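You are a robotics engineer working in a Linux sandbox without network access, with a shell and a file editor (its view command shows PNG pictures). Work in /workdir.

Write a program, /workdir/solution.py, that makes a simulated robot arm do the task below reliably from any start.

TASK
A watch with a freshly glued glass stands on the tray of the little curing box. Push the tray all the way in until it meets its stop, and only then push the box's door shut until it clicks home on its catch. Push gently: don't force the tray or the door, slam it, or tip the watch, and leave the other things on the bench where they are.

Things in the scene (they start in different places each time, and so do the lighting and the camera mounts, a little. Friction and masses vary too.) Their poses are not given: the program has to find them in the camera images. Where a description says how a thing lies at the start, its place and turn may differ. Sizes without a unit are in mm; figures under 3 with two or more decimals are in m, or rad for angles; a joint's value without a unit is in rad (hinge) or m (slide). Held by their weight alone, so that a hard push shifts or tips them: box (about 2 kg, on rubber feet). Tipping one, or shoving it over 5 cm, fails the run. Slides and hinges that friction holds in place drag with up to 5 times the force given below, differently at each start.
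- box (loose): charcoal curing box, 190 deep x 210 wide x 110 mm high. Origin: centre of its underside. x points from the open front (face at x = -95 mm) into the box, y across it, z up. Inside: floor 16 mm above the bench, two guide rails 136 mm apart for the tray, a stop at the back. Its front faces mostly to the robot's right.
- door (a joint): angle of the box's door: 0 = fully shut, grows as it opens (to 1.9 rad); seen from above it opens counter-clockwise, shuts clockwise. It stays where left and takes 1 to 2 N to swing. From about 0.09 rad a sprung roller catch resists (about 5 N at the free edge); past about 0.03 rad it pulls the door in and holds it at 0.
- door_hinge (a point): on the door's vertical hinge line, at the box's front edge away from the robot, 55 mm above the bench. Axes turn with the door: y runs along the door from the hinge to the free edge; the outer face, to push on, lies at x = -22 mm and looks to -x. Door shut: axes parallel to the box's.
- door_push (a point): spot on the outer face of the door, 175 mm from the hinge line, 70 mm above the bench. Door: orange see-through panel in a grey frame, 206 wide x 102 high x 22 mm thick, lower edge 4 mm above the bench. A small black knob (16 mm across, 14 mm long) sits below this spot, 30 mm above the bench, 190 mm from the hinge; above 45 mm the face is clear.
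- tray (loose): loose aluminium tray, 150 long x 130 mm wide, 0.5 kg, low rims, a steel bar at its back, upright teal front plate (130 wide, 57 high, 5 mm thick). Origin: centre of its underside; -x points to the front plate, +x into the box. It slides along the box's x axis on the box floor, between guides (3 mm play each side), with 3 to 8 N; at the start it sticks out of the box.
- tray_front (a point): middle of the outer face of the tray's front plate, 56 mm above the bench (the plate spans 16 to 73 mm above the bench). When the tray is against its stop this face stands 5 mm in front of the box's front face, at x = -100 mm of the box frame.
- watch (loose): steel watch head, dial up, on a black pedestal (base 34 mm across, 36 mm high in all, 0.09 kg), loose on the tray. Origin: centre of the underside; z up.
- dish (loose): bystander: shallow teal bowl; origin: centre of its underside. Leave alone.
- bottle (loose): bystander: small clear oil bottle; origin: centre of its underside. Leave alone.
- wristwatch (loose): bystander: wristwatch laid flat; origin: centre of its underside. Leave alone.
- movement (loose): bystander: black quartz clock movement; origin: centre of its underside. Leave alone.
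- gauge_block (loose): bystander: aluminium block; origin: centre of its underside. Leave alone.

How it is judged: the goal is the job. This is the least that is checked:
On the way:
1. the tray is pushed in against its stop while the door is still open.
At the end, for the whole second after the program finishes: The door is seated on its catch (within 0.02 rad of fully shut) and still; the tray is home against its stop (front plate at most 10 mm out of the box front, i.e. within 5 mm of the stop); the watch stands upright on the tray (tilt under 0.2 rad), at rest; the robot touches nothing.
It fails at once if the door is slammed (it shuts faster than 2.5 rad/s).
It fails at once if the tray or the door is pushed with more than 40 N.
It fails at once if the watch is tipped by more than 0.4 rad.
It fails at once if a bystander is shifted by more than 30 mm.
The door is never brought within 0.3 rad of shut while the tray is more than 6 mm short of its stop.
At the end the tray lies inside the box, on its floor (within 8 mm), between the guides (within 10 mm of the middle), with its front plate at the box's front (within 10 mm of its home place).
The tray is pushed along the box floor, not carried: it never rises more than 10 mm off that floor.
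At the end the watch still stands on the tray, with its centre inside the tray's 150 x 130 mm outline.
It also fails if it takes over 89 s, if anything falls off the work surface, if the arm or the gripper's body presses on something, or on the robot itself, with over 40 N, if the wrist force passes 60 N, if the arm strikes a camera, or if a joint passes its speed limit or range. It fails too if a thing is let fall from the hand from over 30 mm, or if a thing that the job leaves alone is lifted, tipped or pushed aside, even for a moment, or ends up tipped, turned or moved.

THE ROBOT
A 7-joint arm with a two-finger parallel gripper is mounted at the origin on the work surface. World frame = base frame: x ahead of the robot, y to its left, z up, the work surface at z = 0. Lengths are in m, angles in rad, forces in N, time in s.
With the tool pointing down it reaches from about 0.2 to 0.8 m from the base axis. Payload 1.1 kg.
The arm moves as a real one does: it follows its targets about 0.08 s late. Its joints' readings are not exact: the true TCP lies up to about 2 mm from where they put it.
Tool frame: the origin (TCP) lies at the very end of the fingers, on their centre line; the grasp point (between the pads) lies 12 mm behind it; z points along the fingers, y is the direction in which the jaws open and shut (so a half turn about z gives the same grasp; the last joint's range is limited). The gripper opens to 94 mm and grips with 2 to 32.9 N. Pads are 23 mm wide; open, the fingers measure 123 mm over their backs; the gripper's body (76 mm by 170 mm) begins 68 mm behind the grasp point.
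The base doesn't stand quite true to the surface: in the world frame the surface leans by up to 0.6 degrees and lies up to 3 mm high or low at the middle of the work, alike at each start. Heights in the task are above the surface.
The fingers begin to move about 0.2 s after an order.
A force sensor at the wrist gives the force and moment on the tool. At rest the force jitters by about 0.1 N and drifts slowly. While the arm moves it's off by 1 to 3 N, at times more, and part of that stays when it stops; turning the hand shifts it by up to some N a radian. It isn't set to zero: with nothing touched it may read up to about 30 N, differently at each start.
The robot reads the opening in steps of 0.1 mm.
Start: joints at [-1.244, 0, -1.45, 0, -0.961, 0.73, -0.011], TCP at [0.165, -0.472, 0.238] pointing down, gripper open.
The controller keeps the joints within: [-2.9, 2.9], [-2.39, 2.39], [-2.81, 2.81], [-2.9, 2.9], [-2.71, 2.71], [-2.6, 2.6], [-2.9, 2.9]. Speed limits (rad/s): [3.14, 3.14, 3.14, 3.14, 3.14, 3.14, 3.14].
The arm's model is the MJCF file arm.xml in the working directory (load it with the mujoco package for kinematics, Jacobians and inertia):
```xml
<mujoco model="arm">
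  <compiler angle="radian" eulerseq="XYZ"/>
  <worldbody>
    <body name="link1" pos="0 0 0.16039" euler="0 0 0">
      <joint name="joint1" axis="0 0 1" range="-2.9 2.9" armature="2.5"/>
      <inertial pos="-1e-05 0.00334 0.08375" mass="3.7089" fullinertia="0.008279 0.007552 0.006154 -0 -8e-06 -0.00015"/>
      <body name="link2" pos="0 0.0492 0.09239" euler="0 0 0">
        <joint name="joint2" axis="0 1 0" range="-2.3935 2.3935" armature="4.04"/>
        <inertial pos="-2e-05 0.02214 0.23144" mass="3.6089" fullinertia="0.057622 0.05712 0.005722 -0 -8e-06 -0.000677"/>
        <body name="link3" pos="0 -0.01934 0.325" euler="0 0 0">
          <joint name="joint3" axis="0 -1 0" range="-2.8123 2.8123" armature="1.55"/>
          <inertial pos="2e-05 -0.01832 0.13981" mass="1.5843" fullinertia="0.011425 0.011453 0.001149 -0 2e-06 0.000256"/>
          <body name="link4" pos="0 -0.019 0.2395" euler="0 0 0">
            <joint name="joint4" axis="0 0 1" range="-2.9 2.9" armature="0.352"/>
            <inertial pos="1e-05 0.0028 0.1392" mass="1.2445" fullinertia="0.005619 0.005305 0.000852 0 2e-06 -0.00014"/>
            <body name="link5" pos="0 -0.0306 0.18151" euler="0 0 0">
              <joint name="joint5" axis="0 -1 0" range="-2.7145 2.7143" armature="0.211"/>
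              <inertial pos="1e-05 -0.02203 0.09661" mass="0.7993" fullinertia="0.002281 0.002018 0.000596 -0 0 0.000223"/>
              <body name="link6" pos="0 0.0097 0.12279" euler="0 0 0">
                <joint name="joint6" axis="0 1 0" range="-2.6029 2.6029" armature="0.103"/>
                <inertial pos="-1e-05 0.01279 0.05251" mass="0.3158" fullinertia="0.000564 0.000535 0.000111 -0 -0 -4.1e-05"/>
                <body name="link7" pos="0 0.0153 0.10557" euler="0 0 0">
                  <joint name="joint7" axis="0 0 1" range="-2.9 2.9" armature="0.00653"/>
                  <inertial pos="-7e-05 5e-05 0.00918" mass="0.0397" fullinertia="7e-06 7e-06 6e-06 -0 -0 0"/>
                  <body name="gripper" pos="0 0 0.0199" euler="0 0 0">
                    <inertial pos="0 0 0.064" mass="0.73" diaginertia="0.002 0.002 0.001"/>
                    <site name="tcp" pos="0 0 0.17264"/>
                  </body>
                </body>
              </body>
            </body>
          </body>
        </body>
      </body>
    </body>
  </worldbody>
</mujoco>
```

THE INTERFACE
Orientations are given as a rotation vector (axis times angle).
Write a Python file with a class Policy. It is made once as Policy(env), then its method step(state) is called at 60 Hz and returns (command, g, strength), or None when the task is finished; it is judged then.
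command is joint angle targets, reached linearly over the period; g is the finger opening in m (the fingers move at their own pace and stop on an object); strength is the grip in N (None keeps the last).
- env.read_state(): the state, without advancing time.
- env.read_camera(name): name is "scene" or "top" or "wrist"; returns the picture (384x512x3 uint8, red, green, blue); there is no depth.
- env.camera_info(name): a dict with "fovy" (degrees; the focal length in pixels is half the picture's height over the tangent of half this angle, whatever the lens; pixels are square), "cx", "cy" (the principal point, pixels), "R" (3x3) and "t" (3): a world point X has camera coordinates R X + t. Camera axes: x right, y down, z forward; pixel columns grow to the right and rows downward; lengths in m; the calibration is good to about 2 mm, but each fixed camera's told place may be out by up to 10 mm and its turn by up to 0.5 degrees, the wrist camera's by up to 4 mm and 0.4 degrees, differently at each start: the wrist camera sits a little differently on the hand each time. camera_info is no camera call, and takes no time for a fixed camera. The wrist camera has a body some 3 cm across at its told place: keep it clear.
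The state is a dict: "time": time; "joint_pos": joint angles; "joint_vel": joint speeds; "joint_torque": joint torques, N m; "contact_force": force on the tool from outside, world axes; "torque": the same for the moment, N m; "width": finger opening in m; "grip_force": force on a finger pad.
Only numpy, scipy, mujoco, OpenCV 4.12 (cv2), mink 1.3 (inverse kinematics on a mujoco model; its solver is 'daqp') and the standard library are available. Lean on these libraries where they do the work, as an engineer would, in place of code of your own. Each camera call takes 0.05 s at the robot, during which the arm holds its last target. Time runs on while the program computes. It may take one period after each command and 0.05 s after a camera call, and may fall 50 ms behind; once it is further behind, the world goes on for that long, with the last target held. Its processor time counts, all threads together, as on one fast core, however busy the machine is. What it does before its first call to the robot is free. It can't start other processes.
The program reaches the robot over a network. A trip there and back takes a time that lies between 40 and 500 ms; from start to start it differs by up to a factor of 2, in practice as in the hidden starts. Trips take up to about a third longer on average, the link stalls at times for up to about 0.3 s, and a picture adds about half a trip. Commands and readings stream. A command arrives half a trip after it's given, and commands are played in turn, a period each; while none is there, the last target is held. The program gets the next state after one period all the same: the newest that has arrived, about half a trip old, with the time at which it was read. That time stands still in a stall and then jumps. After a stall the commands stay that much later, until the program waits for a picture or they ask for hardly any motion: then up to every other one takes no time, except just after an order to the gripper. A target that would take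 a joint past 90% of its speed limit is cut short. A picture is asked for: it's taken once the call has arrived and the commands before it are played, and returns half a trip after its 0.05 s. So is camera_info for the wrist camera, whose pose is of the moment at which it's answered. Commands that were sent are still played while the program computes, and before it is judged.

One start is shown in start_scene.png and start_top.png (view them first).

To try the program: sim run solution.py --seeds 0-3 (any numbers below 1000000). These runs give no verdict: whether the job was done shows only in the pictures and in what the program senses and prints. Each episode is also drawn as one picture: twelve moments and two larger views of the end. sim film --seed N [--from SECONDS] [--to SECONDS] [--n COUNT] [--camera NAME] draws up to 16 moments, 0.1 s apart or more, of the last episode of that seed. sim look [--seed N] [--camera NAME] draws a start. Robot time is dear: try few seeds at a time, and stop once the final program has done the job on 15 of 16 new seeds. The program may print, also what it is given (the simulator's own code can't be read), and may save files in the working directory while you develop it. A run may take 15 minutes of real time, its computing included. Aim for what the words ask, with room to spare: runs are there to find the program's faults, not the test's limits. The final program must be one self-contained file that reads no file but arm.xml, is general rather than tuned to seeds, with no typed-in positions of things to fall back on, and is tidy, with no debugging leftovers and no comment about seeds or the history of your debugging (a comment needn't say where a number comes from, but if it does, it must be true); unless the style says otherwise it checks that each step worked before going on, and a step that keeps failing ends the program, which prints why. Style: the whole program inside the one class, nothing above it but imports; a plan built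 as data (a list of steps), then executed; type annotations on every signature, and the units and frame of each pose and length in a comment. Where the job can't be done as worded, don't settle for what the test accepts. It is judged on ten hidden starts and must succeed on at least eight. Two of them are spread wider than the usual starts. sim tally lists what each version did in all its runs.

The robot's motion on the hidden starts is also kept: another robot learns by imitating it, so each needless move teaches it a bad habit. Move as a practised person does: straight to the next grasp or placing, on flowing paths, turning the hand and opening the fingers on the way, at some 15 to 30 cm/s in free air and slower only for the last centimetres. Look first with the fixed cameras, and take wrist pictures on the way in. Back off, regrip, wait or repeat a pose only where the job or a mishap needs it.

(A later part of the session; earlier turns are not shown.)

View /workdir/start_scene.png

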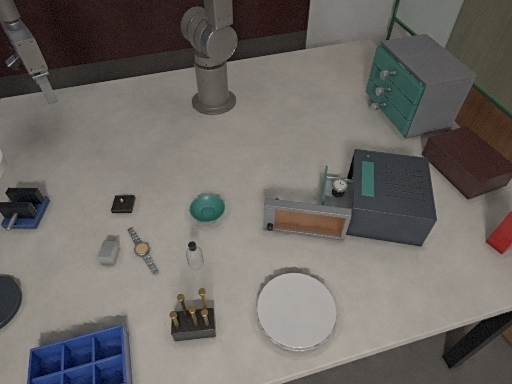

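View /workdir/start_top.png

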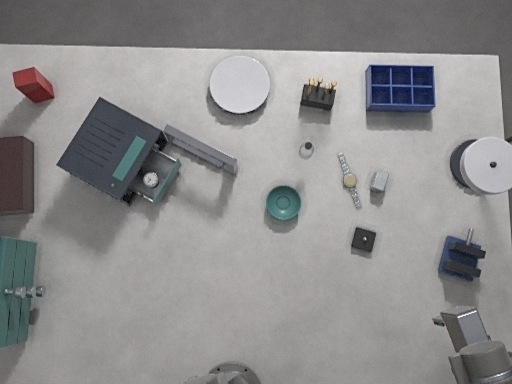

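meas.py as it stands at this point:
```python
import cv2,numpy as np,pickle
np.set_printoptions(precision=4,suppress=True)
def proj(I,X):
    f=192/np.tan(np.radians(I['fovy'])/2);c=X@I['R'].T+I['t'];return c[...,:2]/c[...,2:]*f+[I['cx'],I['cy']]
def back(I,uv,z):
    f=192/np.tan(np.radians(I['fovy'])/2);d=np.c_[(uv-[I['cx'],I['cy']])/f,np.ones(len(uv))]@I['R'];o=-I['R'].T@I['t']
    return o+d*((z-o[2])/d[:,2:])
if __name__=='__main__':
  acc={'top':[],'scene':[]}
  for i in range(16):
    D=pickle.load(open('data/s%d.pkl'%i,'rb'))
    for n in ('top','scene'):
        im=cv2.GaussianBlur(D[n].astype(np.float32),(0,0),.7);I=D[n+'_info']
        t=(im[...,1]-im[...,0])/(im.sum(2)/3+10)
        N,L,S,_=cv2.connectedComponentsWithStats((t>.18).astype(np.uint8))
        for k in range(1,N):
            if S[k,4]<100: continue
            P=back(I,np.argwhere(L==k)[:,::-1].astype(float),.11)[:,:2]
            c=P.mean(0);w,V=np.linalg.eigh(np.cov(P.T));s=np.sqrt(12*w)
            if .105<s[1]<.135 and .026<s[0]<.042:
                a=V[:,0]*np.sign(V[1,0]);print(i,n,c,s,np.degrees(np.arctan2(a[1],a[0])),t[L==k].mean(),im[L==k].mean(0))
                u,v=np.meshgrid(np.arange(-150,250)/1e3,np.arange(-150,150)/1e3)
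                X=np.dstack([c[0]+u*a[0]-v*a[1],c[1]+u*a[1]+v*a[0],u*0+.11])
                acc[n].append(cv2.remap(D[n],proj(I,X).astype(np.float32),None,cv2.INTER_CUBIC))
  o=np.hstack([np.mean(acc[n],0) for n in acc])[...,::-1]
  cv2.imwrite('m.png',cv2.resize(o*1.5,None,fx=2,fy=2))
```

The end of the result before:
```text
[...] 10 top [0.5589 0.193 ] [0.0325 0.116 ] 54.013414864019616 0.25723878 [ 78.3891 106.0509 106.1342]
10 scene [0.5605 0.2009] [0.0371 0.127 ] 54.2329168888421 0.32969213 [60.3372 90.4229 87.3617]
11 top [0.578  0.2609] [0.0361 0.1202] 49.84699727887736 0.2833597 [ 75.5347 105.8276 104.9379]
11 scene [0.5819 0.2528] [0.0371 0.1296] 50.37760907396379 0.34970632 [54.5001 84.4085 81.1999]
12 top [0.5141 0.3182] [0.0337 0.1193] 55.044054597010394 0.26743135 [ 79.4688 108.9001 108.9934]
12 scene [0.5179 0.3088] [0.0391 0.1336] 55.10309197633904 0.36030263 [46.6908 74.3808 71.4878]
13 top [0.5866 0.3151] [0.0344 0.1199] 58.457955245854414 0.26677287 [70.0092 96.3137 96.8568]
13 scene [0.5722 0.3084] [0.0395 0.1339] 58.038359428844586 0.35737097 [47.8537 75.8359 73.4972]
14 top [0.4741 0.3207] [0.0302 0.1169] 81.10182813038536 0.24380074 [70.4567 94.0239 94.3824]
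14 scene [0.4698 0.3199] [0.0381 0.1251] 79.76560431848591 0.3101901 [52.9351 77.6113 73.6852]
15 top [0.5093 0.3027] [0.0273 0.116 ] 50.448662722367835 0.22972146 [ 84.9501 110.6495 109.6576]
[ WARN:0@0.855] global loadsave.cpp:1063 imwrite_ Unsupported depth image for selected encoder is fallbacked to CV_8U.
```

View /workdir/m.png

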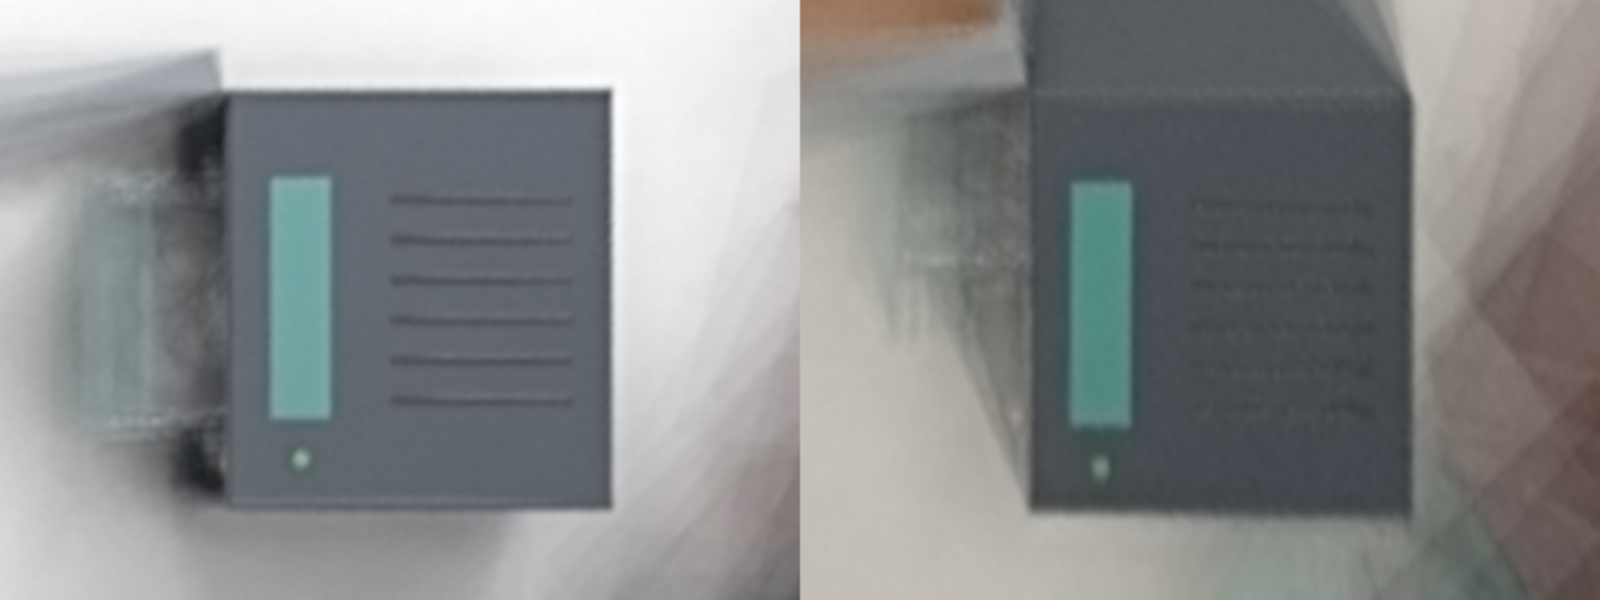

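```bash
cd /workdir; cat > solution.py <<'E'
from collections.abc import Generator, Iterator
from typing import Any

import cv2
import mink
import mujoco
import numpy as np
from scipy.ndimage import map_coordinates
from scipy.optimize import least_squares
from scipy.spatial.transform import Rotation


class Policy:
    DT = 1 / 60
    BOX = np.array([[-0.095, -0.105, 0.004], [0.095, 0.105, 0.110]])
    LABEL = np.array([[-0.075, -0.060, 0.110], [-0.045, 0.060, 0.1105]])
    PLATE = np.array([[-0.100, -0.065, 0.016], [-0.095, 0.065, 0.073]])
    DOOR = np.array([[-0.022, 0.0, 0.004], [0.0, 0.206, 0.106]])
    WINDOW = np.array([[-0.022, 0.015, 0.018], [-0.0215, 0.175, 0.092]])
    HINGE = np.array([-0.095, -0.103, 0.0])

    @staticmethod
    def turn(angle: float) -> np.ndarray:
        c, s = np.cos(angle), np.sin(angle)
        return np.array([[c, -s, 0.0], [s, c, 0.0], [0.0, 0.0, 1.0]])

    def frame(self, part: str, scene: np.ndarray) -> tuple[np.ndarray, np.ndarray]:
        rot, origin = self.turn(scene[3]), scene[:3]
        if part == "door":
            return self.turn(scene[3] + scene[4]), origin + rot @ self.HINGE
        if part == "tray":
            return rot, origin - scene[5] * rot[:, 0]
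        return rot, origin

    def to_world(self, part: str, points: np.ndarray, scene: np.ndarray) -> np.ndarray:
        rot, origin = self.frame(part, scene)
        return points @ rot.T + origin

    def make_view(self, image: np.ndarray, info: dict[str, Any]) -> dict[str, Any]:
        rgb = cv2.GaussianBlur(image.astype(np.float32), (0, 0), 0.7)
        rgb *= 128.0 / np.median(rgb[::4, ::4].reshape(-1, 3), axis=0)
        grey = rgb.mean(axis=2)
        rot = np.asarray(info["R"])
        return {
            "R": rot, "eye": -rot.T @ info["t"], "centre": np.array([info["cx"], info["cy"]]),
            "f": image.shape[0] / 2 / np.tan(np.radians(info["fovy"]) / 2),
            "rgb": rgb, "grey": grey,
            "teal": (rgb[..., 1] - rgb[..., 0]) / (grey + 10),
            "orange": (rgb[..., 0] - rgb[..., 2]) / (grey + 10),
        }

    @staticmethod
    def project(view: dict[str, Any], points: np.ndarray) -> np.ndarray:
        cam = (points - view["eye"]) @ view["R"].T
        return view["f"] * cam[..., :2] / np.maximum(cam[..., 2:], 1e-3) + view["centre"]

    @staticmethod
    def unproject(view: dict[str, Any], pixels: np.ndarray, height: float) -> np.ndarray:
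        rays = np.c_[(pixels - view["centre"]) / view["f"], np.ones(len(pixels))] @ view["R"]
        return view["eye"] + rays * (height - view["eye"][2]) / rays[:, 2:]

    @staticmethod
    def sample(image: np.ndarray, pixels: np.ndarray) -> np.ndarray:
        return map_coordinates(image, [pixels[..., 1], pixels[..., 0]], order=1, cval=np.nan)

    @staticmethod
    def grid(low: np.ndarray, high: np.ndarray, counts: tuple[int, int, int]) -> np.ndarray:
        axes = [a + (b - a) * (np.arange(n) + 0.5) / n for a, b, n in zip(low, high, counts)]
        return np.stack(np.meshgrid(*axes), axis=-1).reshape(-1, 3)

    def find_lid(self, view: dict[str, Any]) -> np.ndarray | None:
        height = self.BOX[1, 2]
        lid = self.grid([-0.035, -0.095, height], [0.085, 0.095, height], (8, 12, 1))
        best, best_score = None, 0.75
        for level in (0.12, 0.18, 0.24):
            count, blobs, stats, _ = cv2.connectedComponentsWithStats((view["teal"] > level).astype(np.uint8))
            for k in np.flatnonzero(stats[:, cv2.CC_STAT_AREA] > 100)[1:]:
                points = self.unproject(view, np.argwhere(blobs == k)[:, ::-1], height)[:, :2]
                centre, _, _ = rect = cv2.minAreaRect(points.astype(np.float32))
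                misfit = np.abs(np.sort(rect[1]) - (self.LABEL[1, :2] - self.LABEL[0, :2])).max()
                if misfit > 0.022:
                    continue
                across = np.linalg.eigh(np.cov(points.T))[1][:, 0]
                if len(points) > 0:
                    across_rect = np.radians(rect[2]) + (0 if rect[1][0] < rect[1][1] else np.pi / 2)
                for yaw in (across_rect, across_rect - np.pi):
                    origin = np.array([*centre, 0.0]) - self.turn(yaw)[:, 0] * self.LABEL[:, 0].mean()
                    scene = np.array([*origin, yaw, 0.0, 0.0])
                    pixels = self.project(view, self.to_world("box", lid, scene))
                    grey = self.sample(view["grey"], pixels)
                    label = np.median(view["grey"][blobs == k])
                    score = np.mean((grey < label) & (self.sample(view["teal"], pixels) < level)) - 5 * misfit
                    if score > best_score:
                        best, best_score = scene, score
        return best

    def sweep(self, view: dict[str, Any], scene: np.ndarray, index: int, values: np.ndarray,
              part: str, points: np.ndarray, colour: str) -> tuple[float, float]:
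        trials = np.tile(scene, (len(values), 1))
        trials[:, index] = values
        world = np.array([self.to_world(part, points, trial) for trial in trials])
        seen = np.array([self.visible(view, w, trial) for w, trial in zip(world, trials)])
        scores = (seen * np.nan_to_num(self.sample(view[colour], self.project(view, world))).clip(0, 0.3)).mean(axis=1)
        return values[scores.argmax()], scores.max()

    def visible(self, view: dict[str, Any], points: np.ndarray, scene: np.ndarray) -> np.ndarray:
        seen = np.ones(len(points), bool)
        for part, block in (("box", self.BOX), ("door", self.DOOR), ("tray", self.PLATE)):
            rot, origin = self.frame(part, scene)
            start, ray = (points - origin) @ rot, (view["eye"] - points) @ rot
            crossings = ((block + [[0.001], [-0.001]])[:, None] - start) / (ray + 1e-12)
            enter, leave = crossings.min(axis=0).max(axis=1), crossings.max(axis=0).min(axis=1)
            seen &= ~((enter < leave) & (leave > 0))
        return seen

    @staticmethod
    def edges(block: np.ndarray, spacing: float) -> tuple[np.ndarray, np.ndarray]:
        points, along = [], []
        for axis in range(3):
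            steps = np.arange(block[0, axis] + spacing, block[1, axis] - spacing / 2, spacing)
            for i in range(2):
                for j in range(2):
                    line = np.empty((len(steps), 3))
                    line[:, axis] = steps
                    line[:, (axis + 1) % 3] = block[i, (axis + 1) % 3]
                    line[:, (axis + 2) % 3] = block[j, (axis + 2) % 3]
                    points.append(line)
                    along.append(np.tile(np.eye(3)[axis], (len(steps), 1)))
        return np.vstack(points), np.vstack(along)

    def match(self, view: dict[str, Any], scene: np.ndarray, part: str, block: np.ndarray,
              reach: float) -> tuple[str, np.ndarray, np.ndarray, np.ndarray, np.ndarray]:
        points, along = self.edges(block, 0.005)
        world = self.to_world(part, points, scene)
        pixels = self.project(view, world)
        tangent = self.project(view, self.to_world(part, points + 0.001 * along, scene)) - pixels
        tangent /= np.linalg.norm(tangent, axis=1, keepdims=True) + 1e-9
        normal = tangent[:, ::-1] * [1, -1]
        shifts = np.arange(-reach - 1, reach + 1.01, 0.25)
        probes = (pixels[:, None, None] + normal[:, None, None] * shifts[:, None, None]
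                  + tangent[:, None, None] * np.array([-1.0, 0.0, 1.0])[:, None])
        profile = np.stack([self.sample(view["rgb"][..., c], probes).mean(axis=2) for c in range(3)], axis=-1)
        slope = np.linalg.norm(profile[:, 4:] - profile[:, :-4], axis=2)
        peak = (slope[:, 1:-1] >= slope[:, :-2]) & (slope[:, 1:-1] > slope[:, 2:])
        shifts, slope = shifts[3:-3], np.where(peak, slope[:, 1:-1], 0.0)
        pick = (slope * np.exp(-0.5 * (shifts / (0.6 * reach)) ** 2)).argmax(axis=1)
        strength = slope[np.arange(len(pick)), pick]
        keep = (strength > 6) & self.visible(view, world, scene)
        found = pixels + normal * shifts[pick, None]
        return part, points[keep], found[keep], normal[keep], np.sqrt(np.minimum(strength[keep] / 25, 1))

    def refine(self, view: dict[str, Any], scene: np.ndarray, reaches: tuple[float, ...]) -> np.ndarray:
        prior = scene.copy()
        spread = np.array([0.02, 0.02, 0.004, 0.1, 0.1, 0.01])
        blocks = (("box", self.BOX), ("box", self.LABEL), ("door", self.DOOR), ("tray", self.PLATE))
        for reach in reaches:
            matches = [self.match(view, scene, part, block, reach) for part, block in blocks]

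            def residuals(trial: np.ndarray) -> np.ndarray:
                gaps = [weight * ((self.project(view, self.to_world(part, points, trial)) - found) * normal).sum(axis=1)
                        for part, points, found, normal, weight in matches]
                return np.concatenate([*gaps, (trial - prior) / spread])

            scene = least_squares(residuals, scene, x_scale=spread, loss="cauchy", f_scale=reach / 4, max_nfev=8).x
        self.matches = matches
        return scene
E
cat > vis.py <<'E'
import cv2,numpy as np,pickle,time
from solution import Policy
np.set_printoptions(precision=4,suppress=True,linewidth=150)
P=Policy.__new__(Policy)
def draw(im,v,s,k=3,half=None):
    o=cv2.resize(im[...,::-1],None,fx=k,fy=k,interpolation=cv2.INTER_CUBIC);o=cv2.convertScaleAbs(o,alpha=1.3)
    for part,b in (("box", P.BOX), ("box", P.LABEL), ("door", P.DOOR), ("tray", P.PLATE)):
        w=P.to_world(part,P.edges(b,.005)[0],s);w=w[P.visible(v,w,s)]
        for p in P.project(v,w): cv2.circle(o,tuple(((p+.5)*k-.5).round().astype(int).tolist()),1,(0,0,255),-1)
    if half:
        c=(P.project(v,P.to_world('box',np.array([-.1,0,.06]),s))*k).astype(int)
        o=cv2.getRectSubPix(o,(2*half,int(1.4*half)),(float(c[0]),float(c[1])))
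    return o
if __name__=='__main__':
  out=[]
  for i in range(16):
    D=pickle.load(open('data/s%d.pkl'%i,'rb'));t=time.process_time()
    V={n:P.make_view(D[n],D[n+'_info']) for n in('top','scene')}
    S={n:P.find_lid(V[n]) for n in V}
    th,sc=P.sweep(V['scene'],S['scene'],4,np.arange(0,2,.02),'door',P.grid(*P.WINDOW,(1,16,6)),'orange')
    for n in S:S[n][4]=th
    e,s2=P.sweep(V['top'],S['top'],5,np.arange(0,.13,.002),'tray',P.grid(P.PLATE[0],[-.1,.065,.073],(1,12,6)),'teal')
    for n in S:
        S[n][5]=e;S[n]=P.refine(V[n],S[n],(4,3,2));out.append(draw(D[n],V[n],S[n],3,320))
    print(i,round(th,2),round(sc,2),round(e,3),round(s2,2),S['top'],S['scene'],round(time.process_time()-t,2))
  cv2.imwrite('m.png',np.vstack([np.hstack(out[i*3:i*3+3]) for i in range(4)]))
E
python vis.py
```

View /workdir/m.png

```text
0 1.36 0.3 0.044 0.15 [0.5238 0.3386 0.0112 1.471  1.3215 0.0475] [0.539  0.3254 0.002  1.4674 1.3429 0.0488] 0.39
1 1.58 0.29 0.024 0.17 [0.5251 0.2979 0.0057 0.8562 1.5399 0.0291] [0.5161 0.2949 0.0175 0.8547 1.548  0.0285] 0.37
2 1.48 0.3 0.032 0.17 [0.5154 0.3793 0.0128 0.915  1.445  0.0361] [0.5063 0.3824 0.006  0.9054 1.4682 0.0365] 0.37
3 1.26 0.3 0.046 0.14 [0.4399 0.3465 0.007  1.2338 1.2453 0.0498] [0.4408 0.3519 0.0001 1.2266 1.2524 0.0494] 0.35
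4 1.5 0.3 0.048 0.17 [ 0.5041  0.3619 -0.0024  0.8989  1.45    0.0535] [0.503  0.3599 0.0131 0.9014 1.458  0.0536] 0.24
5 1.26 0.3 0.046 0.16 [0.6124 0.3452 0.0034 1.0289 1.225  0.0516] [0.6129 0.3419 0.007  1.033  1.2343 0.0521] 0.24
6 1.62 0.3 0.036 0.15 [0.4936 0.3803 0.0011 1.1024 1.6126 0.0415] [0.5029 0.3791 0.009  1.0942 1.6155 0.0402] 0.24
7 1.24 0.29 0.024 0.18 [ 0.6076  0.2759 -0.0017  1.0045  1.2524  0.0311] [0.6065 0.2785 0.009  0.9898 1.3395 0.0285] 0.26
8 1.56 0.3 0.048 0.14 [0.516  0.3274 0.0088 1.3582 1.5689 0.0519] [ 0.526   0.33   -0.0027  1.3554  1.5615  0.0507] 0.38
9 1.52 0.3 0.022 0.15 [0.5501 0.3136 0.0092 1.3554 1.491  0.0277] [0.538  0.3137 0.0088 1.3543 1.5013 0.0279] 0.24
10 1.42 0.29 0.058 0.13 [0.5948 0.2405 0.0023 0.9442 1.4249 0.064 ] [0.6004 0.2461 0.007  0.9443 1.4211 0.0638] 0.23
11 1.28 0.3 0.022 0.17 [0.6167 0.3037 0.0045 0.8743 1.2674 0.0228] [0.6233 0.2963 0.004  0.8707 1.2674 0.0221] 0.23
12 1.34 0.3 0.054 0.14 [0.5445 0.3644 0.0118 0.9642 1.3418 0.0551] [ 0.5497  0.3601 -0.0041  0.9563  1.348   0.0587] 0.23
13 1.24 0.3 0.022 0.14 [0.6146 0.3606 0.0165 1.0215 1.2337 0.0231] [0.6073 0.3563 0.004  1.0138 1.2411 0.0266] 0.23
14 1.5 0.3 0.04 0.15 [0.4813 0.3778 0.0074 1.4144 1.4719 0.0441] [0.486  0.3721 0.0095 1.4091 1.4786 0.0427] 0.22
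15 1.5 0.3 0.06 0.1 [0.5455 0.3453 0.0104 0.8826 1.4365 0.0614] [0.5504 0.3408 0.004  0.873  1.4484 0.0625] 0.22
```

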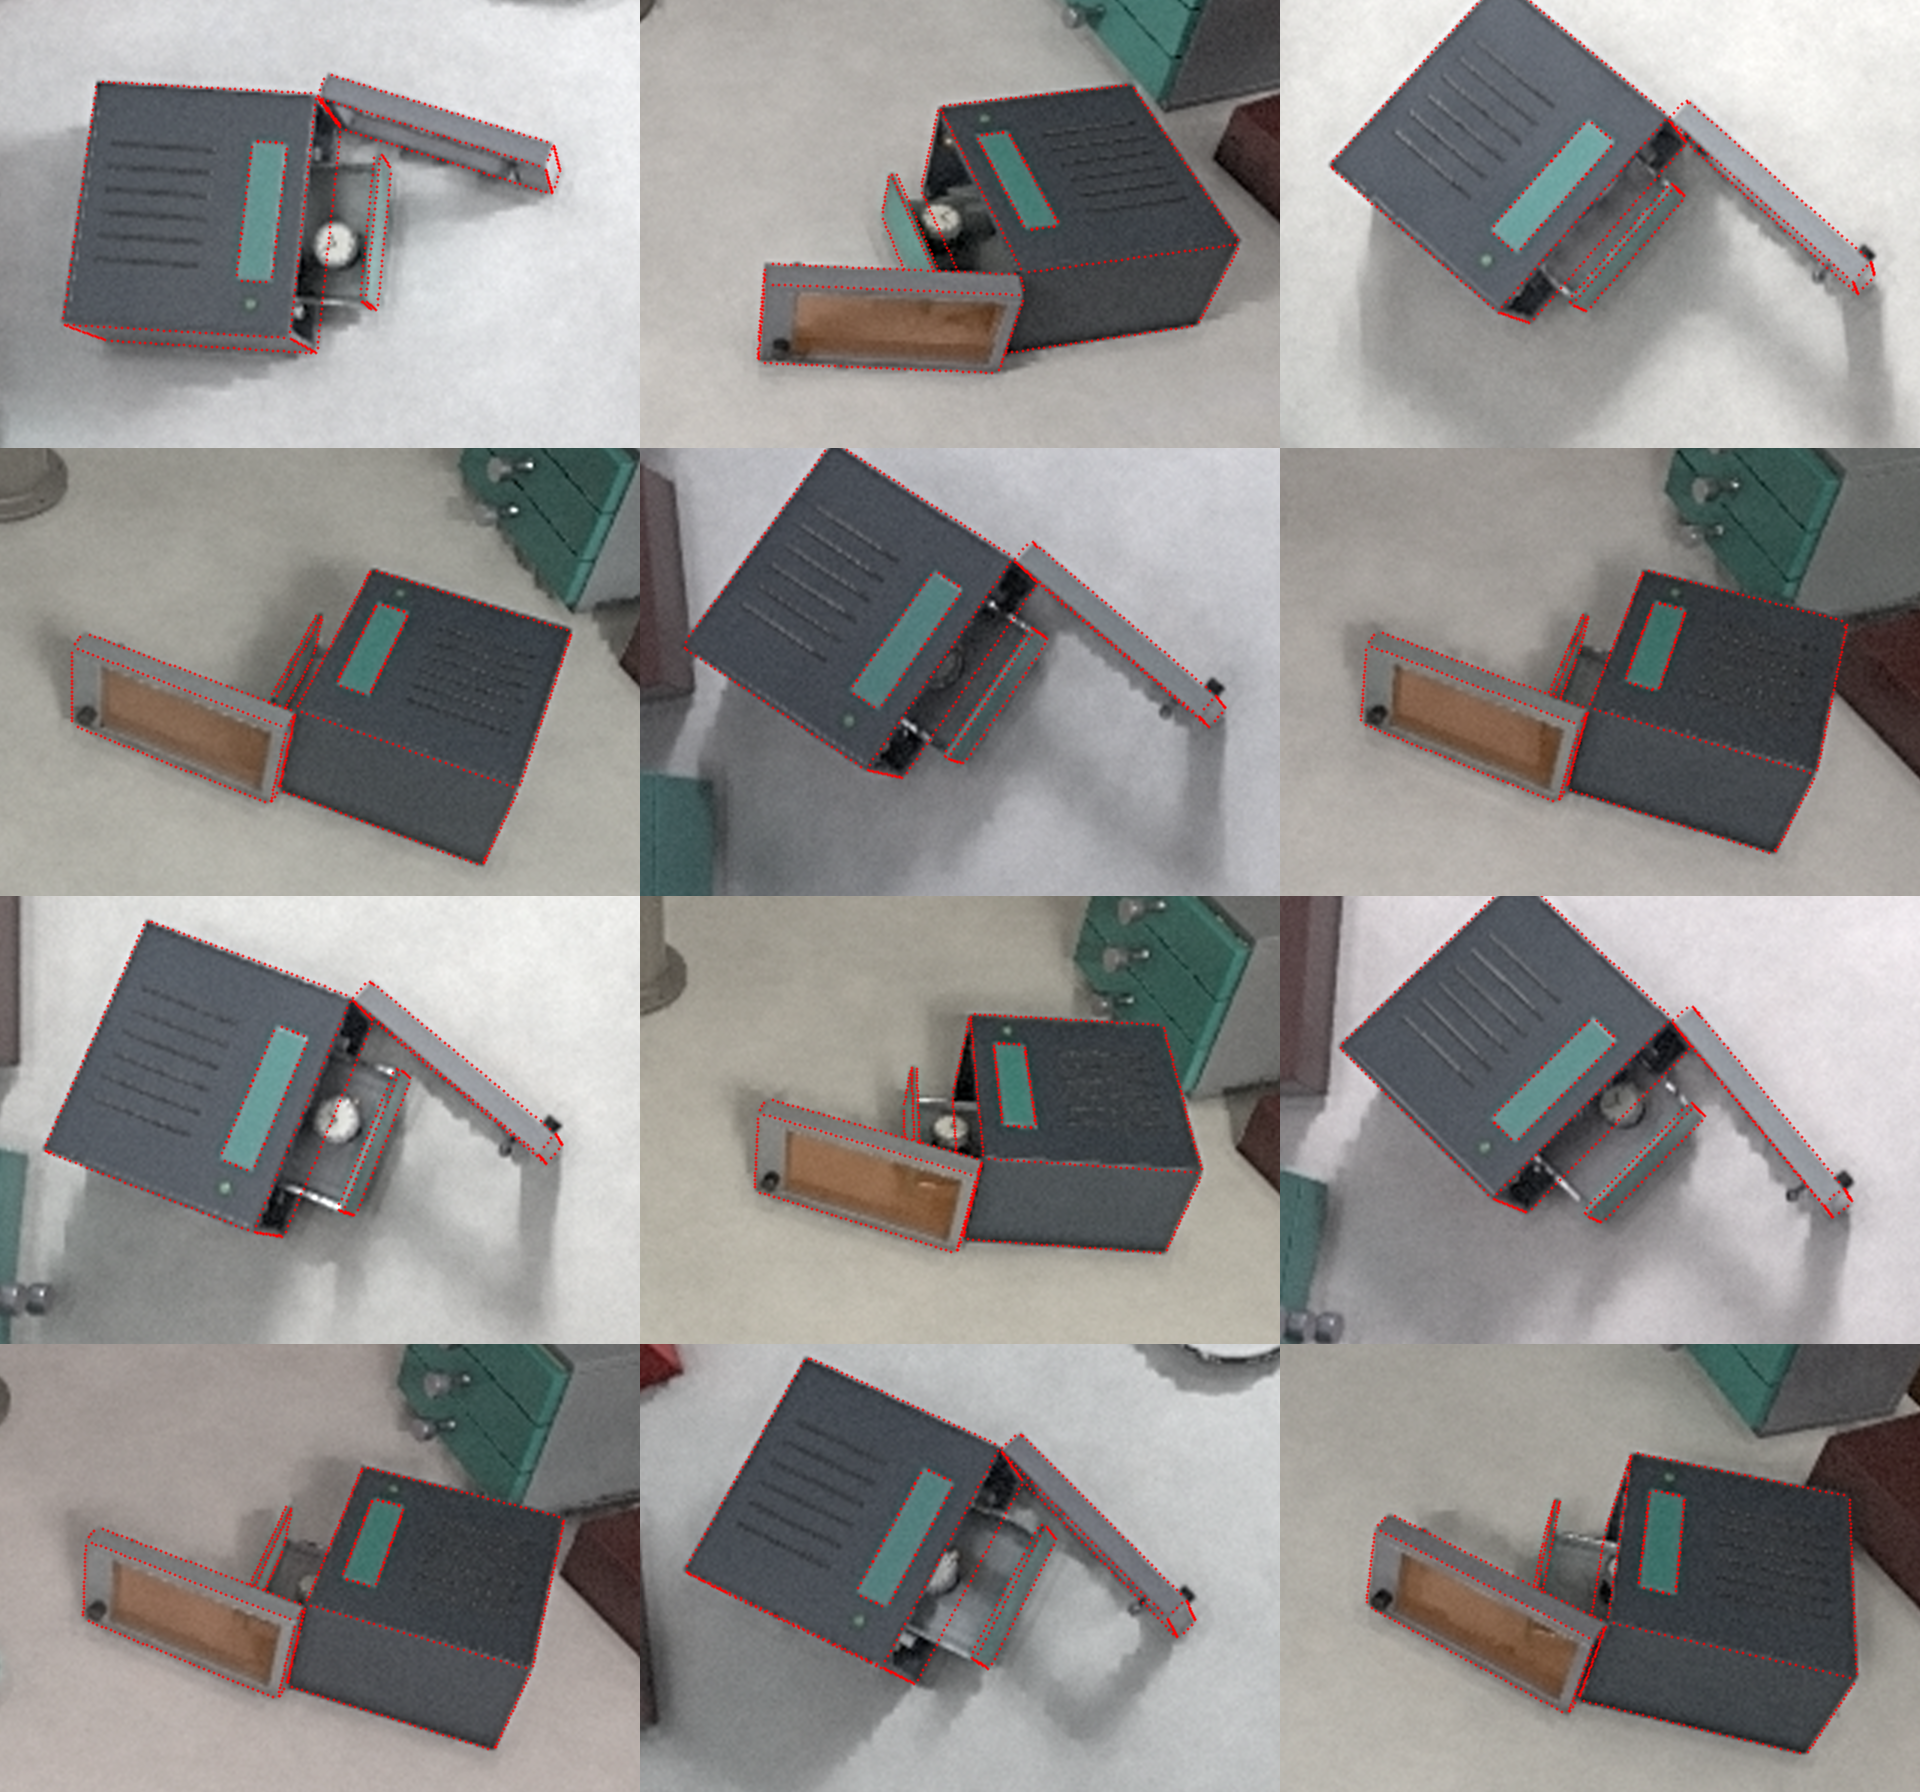

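```bash
cd /workdir; cp solution.py percep.py; cat > probe.py <<'E'
import sys; sys.path.insert(0,'/workdir')
import numpy as np, mujoco, mink, pickle, time
from scipy.spatial.transform import Rotation
import percep
class Policy(percep.Policy):
    def __init__(s, env):
        s.env=env; s.model=mujoco.MjModel.from_xml_path('arm.xml'); s.data=mujoco.MjData(s.model)
        s.cfg=mink.Configuration(s.model); s.task=mink.FrameTask('tcp','site',1.0,0.3)
        s.post=mink.PostureTask(s.model,cost=np.array([0,1,1,1,1,1,0])*3e-3); s.lim=[mink.ConfigurationLimit(s.model)]
        s.state=env.read_state(); s.cfg.update(s.state['joint_pos']); s.post.set_target(s.state['joint_pos'])
        s.log=[];s.D={}; s.run=s.main(); s.tag=''
    def nose(s,q):
        s.data.qpos[:]=q; mujoco.mj_kinematics(s.model,s.data); R=s.data.site_xmat[0].reshape(3,3)
        return s.data.site_xpos[0]-0.0115*R[:,0],R.copy()
    def ik(s,p):
        R=Rotation.from_euler('ZY',[p[3],np.pi-p[4]]).as_matrix()
        s.task.set_target(mink.SE3.from_rotation_and_translation(mink.SO3.from_matrix(R),p[:3]+0.0115*R[:,0]))
        for _ in range(2): s.cfg.integrate_inplace(mink.solve_ik(s.cfg,[s.task,s.post],s.DT,'daqp',damping=1e-4,limits=s.lim),s.DT)
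        s.pose=p; return s.cfg.q
    def path(s,way,T=0.5):
        P=np.array([s.pose]+[w[0] for w in way]);t=np.r_[0,np.cumsum(np.linalg.norm(np.diff(P[:,:3],axis=0),axis=1)/[w[1] for w in way])]
        k=np.hanning(int(T/s.DT)+2)[1:-1];k/=k.sum();tt=np.arange(-T,t[-1]+T+s.DT,s.DT)
        return np.stack([np.convolve(np.interp(tt,t,P[:,i]),k,'valid') for i in range(5)],1)
    def W(s,part,p,sc=None):
        sc=s.scene if sc is None else sc
        return np.r_[s.to_world(part,np.array(p),sc),s.scene[3],np.radians(10)]
    def pic(s,n,key):
        im=s.env.read_camera(n);I=s.env.camera_info(n);s.D[key]=im;s.D[key+'_info']=I;s.D[key+'_state']=s.env.read_state();return s.make_view(im,I)
    def push(s,way,lim):
        f0=s.state['contact_force'].copy();a=s.turn(s.scene[3])[:,0]
        for p in s.path(way,0.4):
            if -(s.state['contact_force']-f0)@a>lim: print('force stop');break
            yield s.ik(p)
        for _ in range(30): yield s.cfg.q
    def main(s):
        V={n:s.pic(n,n) for n in('top','scene')};S={n:s.find_lid(V[n]) for n in V}
        th,_=s.sweep(V['scene'],S['scene'],4,np.arange(0,2,.02),'door',s.grid(*s.WINDOW,(1,16,6)),'orange')
        for n in S:S[n][4]=th
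        e,_=s.sweep(V['top'],S['top'],5,np.arange(0,.13,.002),'tray',s.grid(s.PLATE[0],[-.1,.065,.073],(1,12,6)),'teal')
        for n in S:S[n][5]=e;S[n]=s.refine(V[n],S[n],(4,2))
        s.scene=(S['top']+S['scene'])/2;s.scene[2]=0;print(S)
        p,R=s.nose(s.cfg.q);s.pose=np.r_[p,np.arctan2(-R[1,0],-R[0,0]),0]
        s.tag='go'
        for p in s.path([(s.W('tray',[-.135,0.01,.17]),.27)],.8): yield s.ik(p)
        v=s.pic('wrist','wrist');w=s.find_lid(v);print('lid',w)
        w[4:]=s.scene[4:];s.scene=s.refine(v,w,(12,6,3));print('wrist',s.scene);s.D['fit']=s.scene.copy();s.scene[2]=0
        s.tag='tray'
        yield from s.push([(s.W('tray',[-.125,0,.054]),.18),(s.W('box',[-.112,0,.054]),.04),(s.W('box',[-.092,0,.054]),.004)],14)
        s.tag='hop'
        c=s.nose(s.state['joint_pos'])[0];R,o=s.frame('box',s.scene);err=((c-o)@R)[0]+.1;print('stop err',err);s.scene[:3]+=err*R[:,0]
        def D(th,x,z):
            sc=s.scene.copy();sc[4]=th;return s.W('door',[x,.185,z],sc)
        th=s.scene[4]
        for p in s.path([(s.W('box',[-.125,0,.06]),.1),(D(th,.03,.14),.22),(D(th,-.058,.14),.2),(D(th,-.058,.072),.15)]): yield s.ik(p)
        s.tag='door'
        yield from s.push([(D(th,-.022,.072),.05)]+[(D(a,-.022,.072),.13) for a in np.linspace(th,.16,20)[1:]]+[(D(.05,-.022,.072),.015),(D(-.02,-.022,.072),.004)],20)
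        s.tag='out';s.D['fit2']=s.scene.copy()
        for p in s.path([(D(0,-.045,.08),.1),(D(0,-.06,.17),.2)]): yield s.ik(p)
        s.pic('wrist','end')
        s.D['log']=s.log;pickle.dump(s.D,open('/workdir/data/new.pkl','wb'))
    def step(s,st):
        s.state=st;q=next(s.run,None)
        if q is None: return None
        s.log.append((s.tag,st['time'],s.pose.copy(),s.nose(st['joint_pos'])[0],st['contact_force'],q.copy()))
        return q,0.0,15.0
E
cat > iktest.py <<'E'
import probe,numpy as np
np.set_printoptions(precision=2,suppress=True)
class E:
    def read_state(s): return {'joint_pos':np.array([-1.244, 0, -1.45, 0, -0.961, 0.73, -0.011])}
for x,y,yaw,th in [(.44,.35,1.23,1.25),(.62,.36,1.02,1.2),(.6,.24,.9,1.6),(.66,.2,1.6,1.8),(.4,.4,.7,1.1),(.4,.2,.7,1.1),(.66,.42,1.6,1.8)]:
    s=probe.Policy(E());s.scene=np.array([x,y,0,yaw,th,.05])
    p,R=s.nose(s.cfg.q);s.pose=np.r_[p,np.arctan2(-R[1,0],-R[0,0]),0]
    def D(th,x,z):
        sc=s.scene.copy();sc[4]=th;return s.W('door',[x,.185,z],sc)
    Q=[];er=0
    for p in s.path([(s.W('tray',[-.135,0.01,.17]),.27),(s.W('tray',[-.125,0,.054]),.18),(s.W('box',[-.1,0,.054]),.04),(D(th,-.058,.14),.2)]+[(D(a,-.022,.072),.13) for a in np.linspace(th,0,20)]):
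        Q.append(s.ik(p));er=max(er,np.linalg.norm(s.nose(Q[-1])[0]-p[:3]))
    Q=np.array(Q);print(Q.min(0),Q.max(0),abs(np.diff(Q,axis=0)).max(0)*60,er*1e3,np.abs(Q[0]-E().read_state()['joint_pos']).max())
E
python iktest.py
```

```text
[-1.24 -0.71 -2.18  0.   -1.23  0.31 -1.33] [ 0.56  0.   -1.45  0.17 -0.82  0.73 -0.01] [0.82 0.64 0.6  0.1  0.29 0.24 0.62] 0.03760245175178727 0.0005837139989277595
[-1.24 -0.49 -1.92  0.   -1.12  0.38 -1.05] [ 0.47  0.31 -1.45  0.15 -0.71  0.73 -0.01] [0.7  0.55 0.52 0.1  0.22 0.22 0.47] 0.02633157550000588 0.0005837139989277595
[-1.24 -0.48 -2.01  0.   -1.1   0.34 -1.21] [ 0.31  0.14 -1.45  0.17 -0.75  0.73 -0.01] [0.66 0.53 0.52 0.1  0.21 0.23 0.45] 0.02592036965678753 0.0005837139989277595
[-1.24 -0.19 -1.68  0.   -1.    0.58 -1.82] [ 0.02  1.63  0.4   0.18  0.21  1.97 -0.01] [ 0.52 33.25 55.31  0.96 21.77 19.35  3.63] 41.034080932150445 0.0005837139989277595
[-1.24 -1.01 -2.37 -0.06 -1.42  0.21 -0.32] [ 1.04  0.   -1.45  0.02 -0.83  0.73  0.36] [1.41 0.72 0.66 0.09 0.5  0.25 0.71] 0.055914643492133695 0.0005837139989277595
[-1.24 -1.09 -2.47  0.   -1.49  0.14 -1.18] [ 0.58  0.   -1.45  0.17 -0.96  0.73 -0.01] [1.12 0.72 0.68 0.13 0.44 0.32 0.89] 0.08118141317608547 0.0005837139989277595
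[-1.24 -0.34 -1.79  0.   -1.06  0.56 -1.53] [ 0.36  1.43  0.1   0.18  0.1   1.8  -0.01] [ 0.61 15.76 25.53  0.39 15.26 11.4   1.6 ] 25.140274591497164 0.0005837139989277595
```

```bash
cd /workdir; sim run probe.py --seeds 0; mv data/new.pkl data/p0.pkl; python -c "import matplotlib; print(1)"; ls pics | tail -3
```

```text
seed 0: stopped at 5.24 s: the program stopped with an error, or used up its computing time (5.24 s, 0.13 s of it while the program computed)
  peaks (forces smoothed over 0.04 s; joint_speed as a share of its limit): {'wrist_N': 1.07, 'joint_speed': 0.26}
  printed:
    Traceback (most recent call last):
      File "/workdir/probe.py", line 62, in step
        s.state=st;q=next(s.run,None)
                     ~~~~^^^^^^^^^^^^
      File "/workdir/probe.py", line 46, in main
        w[4:]=s.scene[4:];s.scene=s.refine(v,w,(12,6,3));print('wrist',s.scene);s.D['fit']=s.scene.copy();s.scene[2]=0
        ~^^^^
    TypeError: 'NoneType' object does not support item assignment
    {'top': array([0.52511868, 0.29787255, 0.00593002, 0.856421  , 1.54021833,
           0.02805755]), 'scene': array([0.51611452, 0.29486227, 0.01757801, 0.85553719, 1.54627124,
           0.02713036])}
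    lid None
seed 0 drawn, picture: /workdir/pics/film_17_0.png
1 run
look_8.png
look_9.png
part_0_1.png
mv: cannot stat 'data/new.pkl': No such file or directory
Traceback (most recent call last):
  File "<string>", line 1, in <module>
    import matplotlib; print(1)
    ^^^^^^^^^^^^^^^^^
ModuleNotFoundError: No module named 'matplotlib'
```

```bash
cd /workdir; sim film --seed 0 --from 5 --n 1 --camera wrist
```

View /workdir/pics/film_17_0.png

```text
picture: /workdir/pics/part_1_0.png
```

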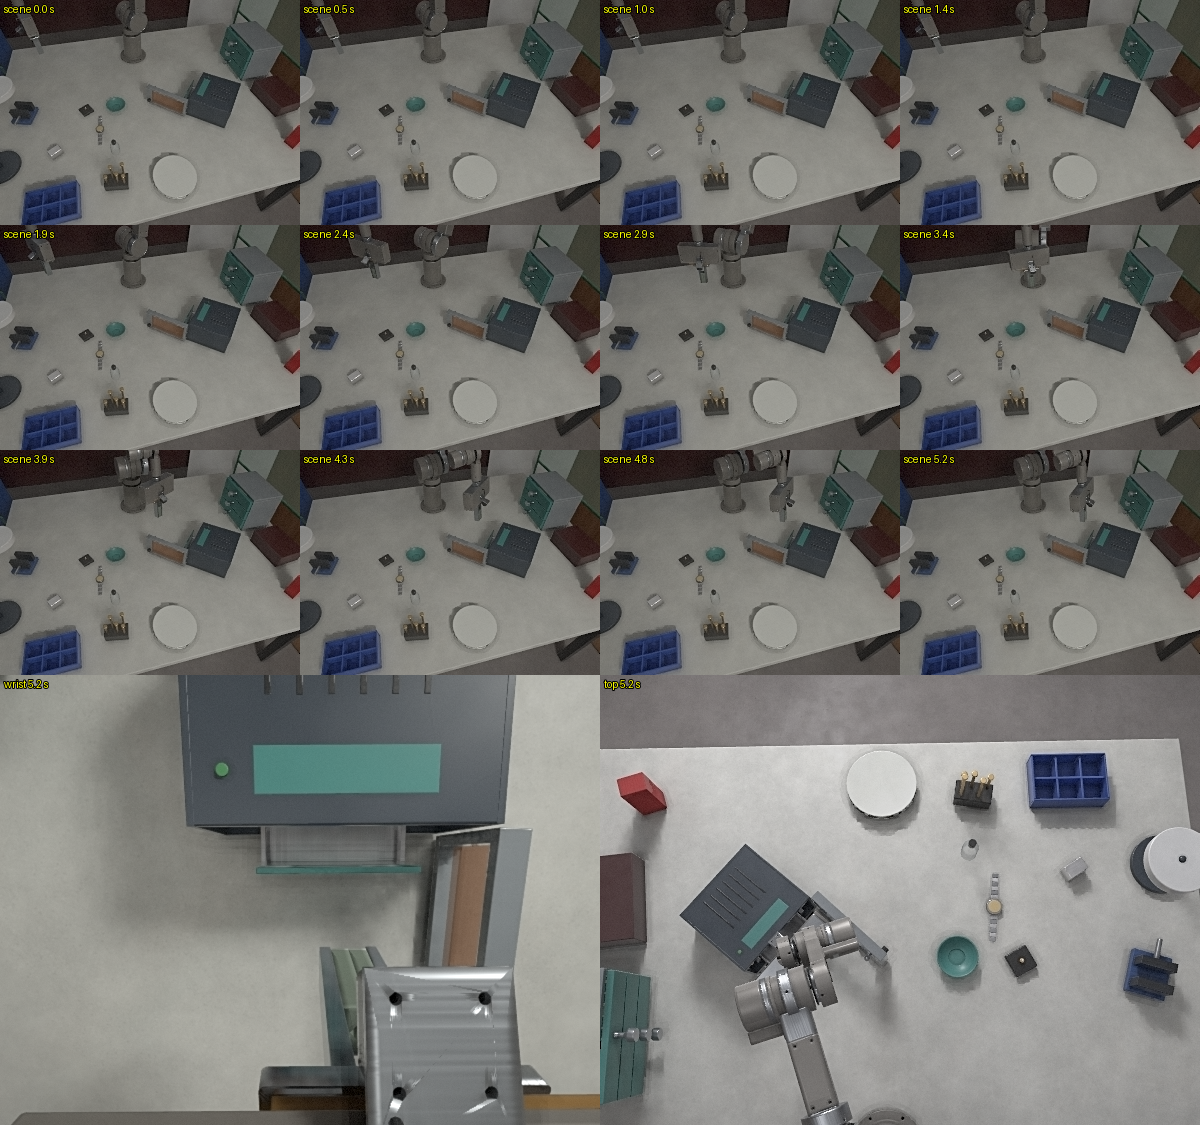

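```bash
cd /workdir; python - <<'E'
s=open('percep.py').read()
s=s.replace("def find_lid(self, view: dict[str, Any])","def find_lid(self, view: dict[str, Any], hint=None)")
s=s.replace("score = np.mean((grey < label) & (self.sample(view[\"teal\"], pixels) < level)) - 5 * misfit",
"score = np.mean((grey < label) & (self.sample(view[\"teal\"], pixels) < level)) - 5 * misfit\n                    if hint is not None: score = np.cos(yaw-hint)-5*misfit")
s=s.replace("        grey = rgb.mean(axis=2)\n","        if info['fovy']>60: rgb=rgb[:226]\n        grey = rgb.mean(axis=2)\n")
open('percep.py','w').write(s)
s=open('probe.py').read()
s=s.replace("w=s.find_lid(v);","w=s.find_lid(v,s.scene[3]);w[3]=s.scene[3]+(w[3]-s.scene[3]+np.pi)%(2*np.pi)-np.pi;")
open('probe.py','w').write(s)
E
cat > plot.py <<'E'
import pickle,sys,cv2,numpy as np
def plot(t,ys,title,W=900,H=330):
    im=np.full((H,W,3),255,np.uint8);lo=min(y.min() for y in ys);hi=max(y.max() for y in ys)+1e-6
    X=lambda v:40+(v-t.min())/(np.ptp(t)+1e-9)*(W-50);Y=lambda v:H-20-(v-lo)/(hi-lo)*(H-40)
    def ticks(a,b):
        s=10**np.floor(np.log10((b-a)/3));s*=(1 if (b-a)/s<12 else 2 if (b-a)/s<24 else 5);return np.arange(np.ceil(a/s)*s,b,s)
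    for v in ticks(lo,hi): cv2.line(im,(40,int(Y(v))),(W,int(Y(v))),(220,)*3);cv2.putText(im,'%g'%round(v,4),(0,int(Y(v))),0,.4,(0,0,0))
    for v in ticks(t.min(),t.max()): cv2.line(im,(int(X(v)),0),(int(X(v)),H-20),(220,)*3);cv2.putText(im,'%g'%round(v,4),(int(X(v)),H-5),0,.4,(0,0,0))
    for y,c in zip(ys,[(0,0,255),(0,160,0),(255,0,0),(0,0,0)]): cv2.polylines(im,[np.c_[X(t),Y(y)].astype(np.int32)],False,c)
    cv2.putText(im,title,(50,14),0,.5,(0,0,0));return im
if __name__=='__main__':
  rows=[]
  for f in sys.argv[1:]:
    D=pickle.load(open(f,'rb'));L=D['log'];s=D['fit'];c,n=np.cos(s[3]),np.sin(s[3]);R=np.array([[c,-n,0],[n,c,0],[0,0,1]])
    tag=np.array([l[0] for l in L]);t=np.array([l[1] for l in L]);cmd=(np.array([l[2][:3] for l in L])-s[:3])@R*1e3;p=(np.array([l[3] for l in L])-s[:3])@R*1e3;F=-np.array([l[4] for l in L])@R
    for g,x0 in(('tray',-100),('door',-117)):
        m=tag==g;F0=F-F[m][0];k=m&(p[:,0]>x0-25)
        rows.append(np.hstack([plot(t[m],list(F0[m].T),f+g+' F vs t',640),plot(p[k,0]-x0,list(F0[k].T),'F vs x',640),plot(t[k],[cmd[k,0]-x0,p[k,0]-x0],'cmd, meas',640)]))
  cv2.imwrite('m.png',np.vstack(rows))
E
sim run probe.py --seeds 0; mv data/new.pkl data/p0.pkl; python plot.py data/p0.pkl
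```

View /workdir/m.png

```text
seed 0: ran (27.02 s, 0.23 s of it while the program computed)
  peaks (forces smoothed over 0.04 s; joint_speed as a share of its limit): {'wrist_N': 21.54, 'joint_speed': 0.26}
  printed:
    {'top': array([0.52511868, 0.29787255, 0.00593002, 0.856421  , 1.54021833,
           0.02805755]), 'scene': array([0.51611452, 0.29486227, 0.01757801, 0.85553719, 1.54627124,
           0.02713036])}
    lid [0.51757251 0.29676068 0.         0.85614996 0.         0.        ]
    wrist [0.51636418 0.29650292 0.00446    0.86787912 1.53804859 0.02799227]
    force stop
    stop err 0.003245648325034073
seed 0 drawn, picture: /workdir/pics/film_18_0.png
1 run
```

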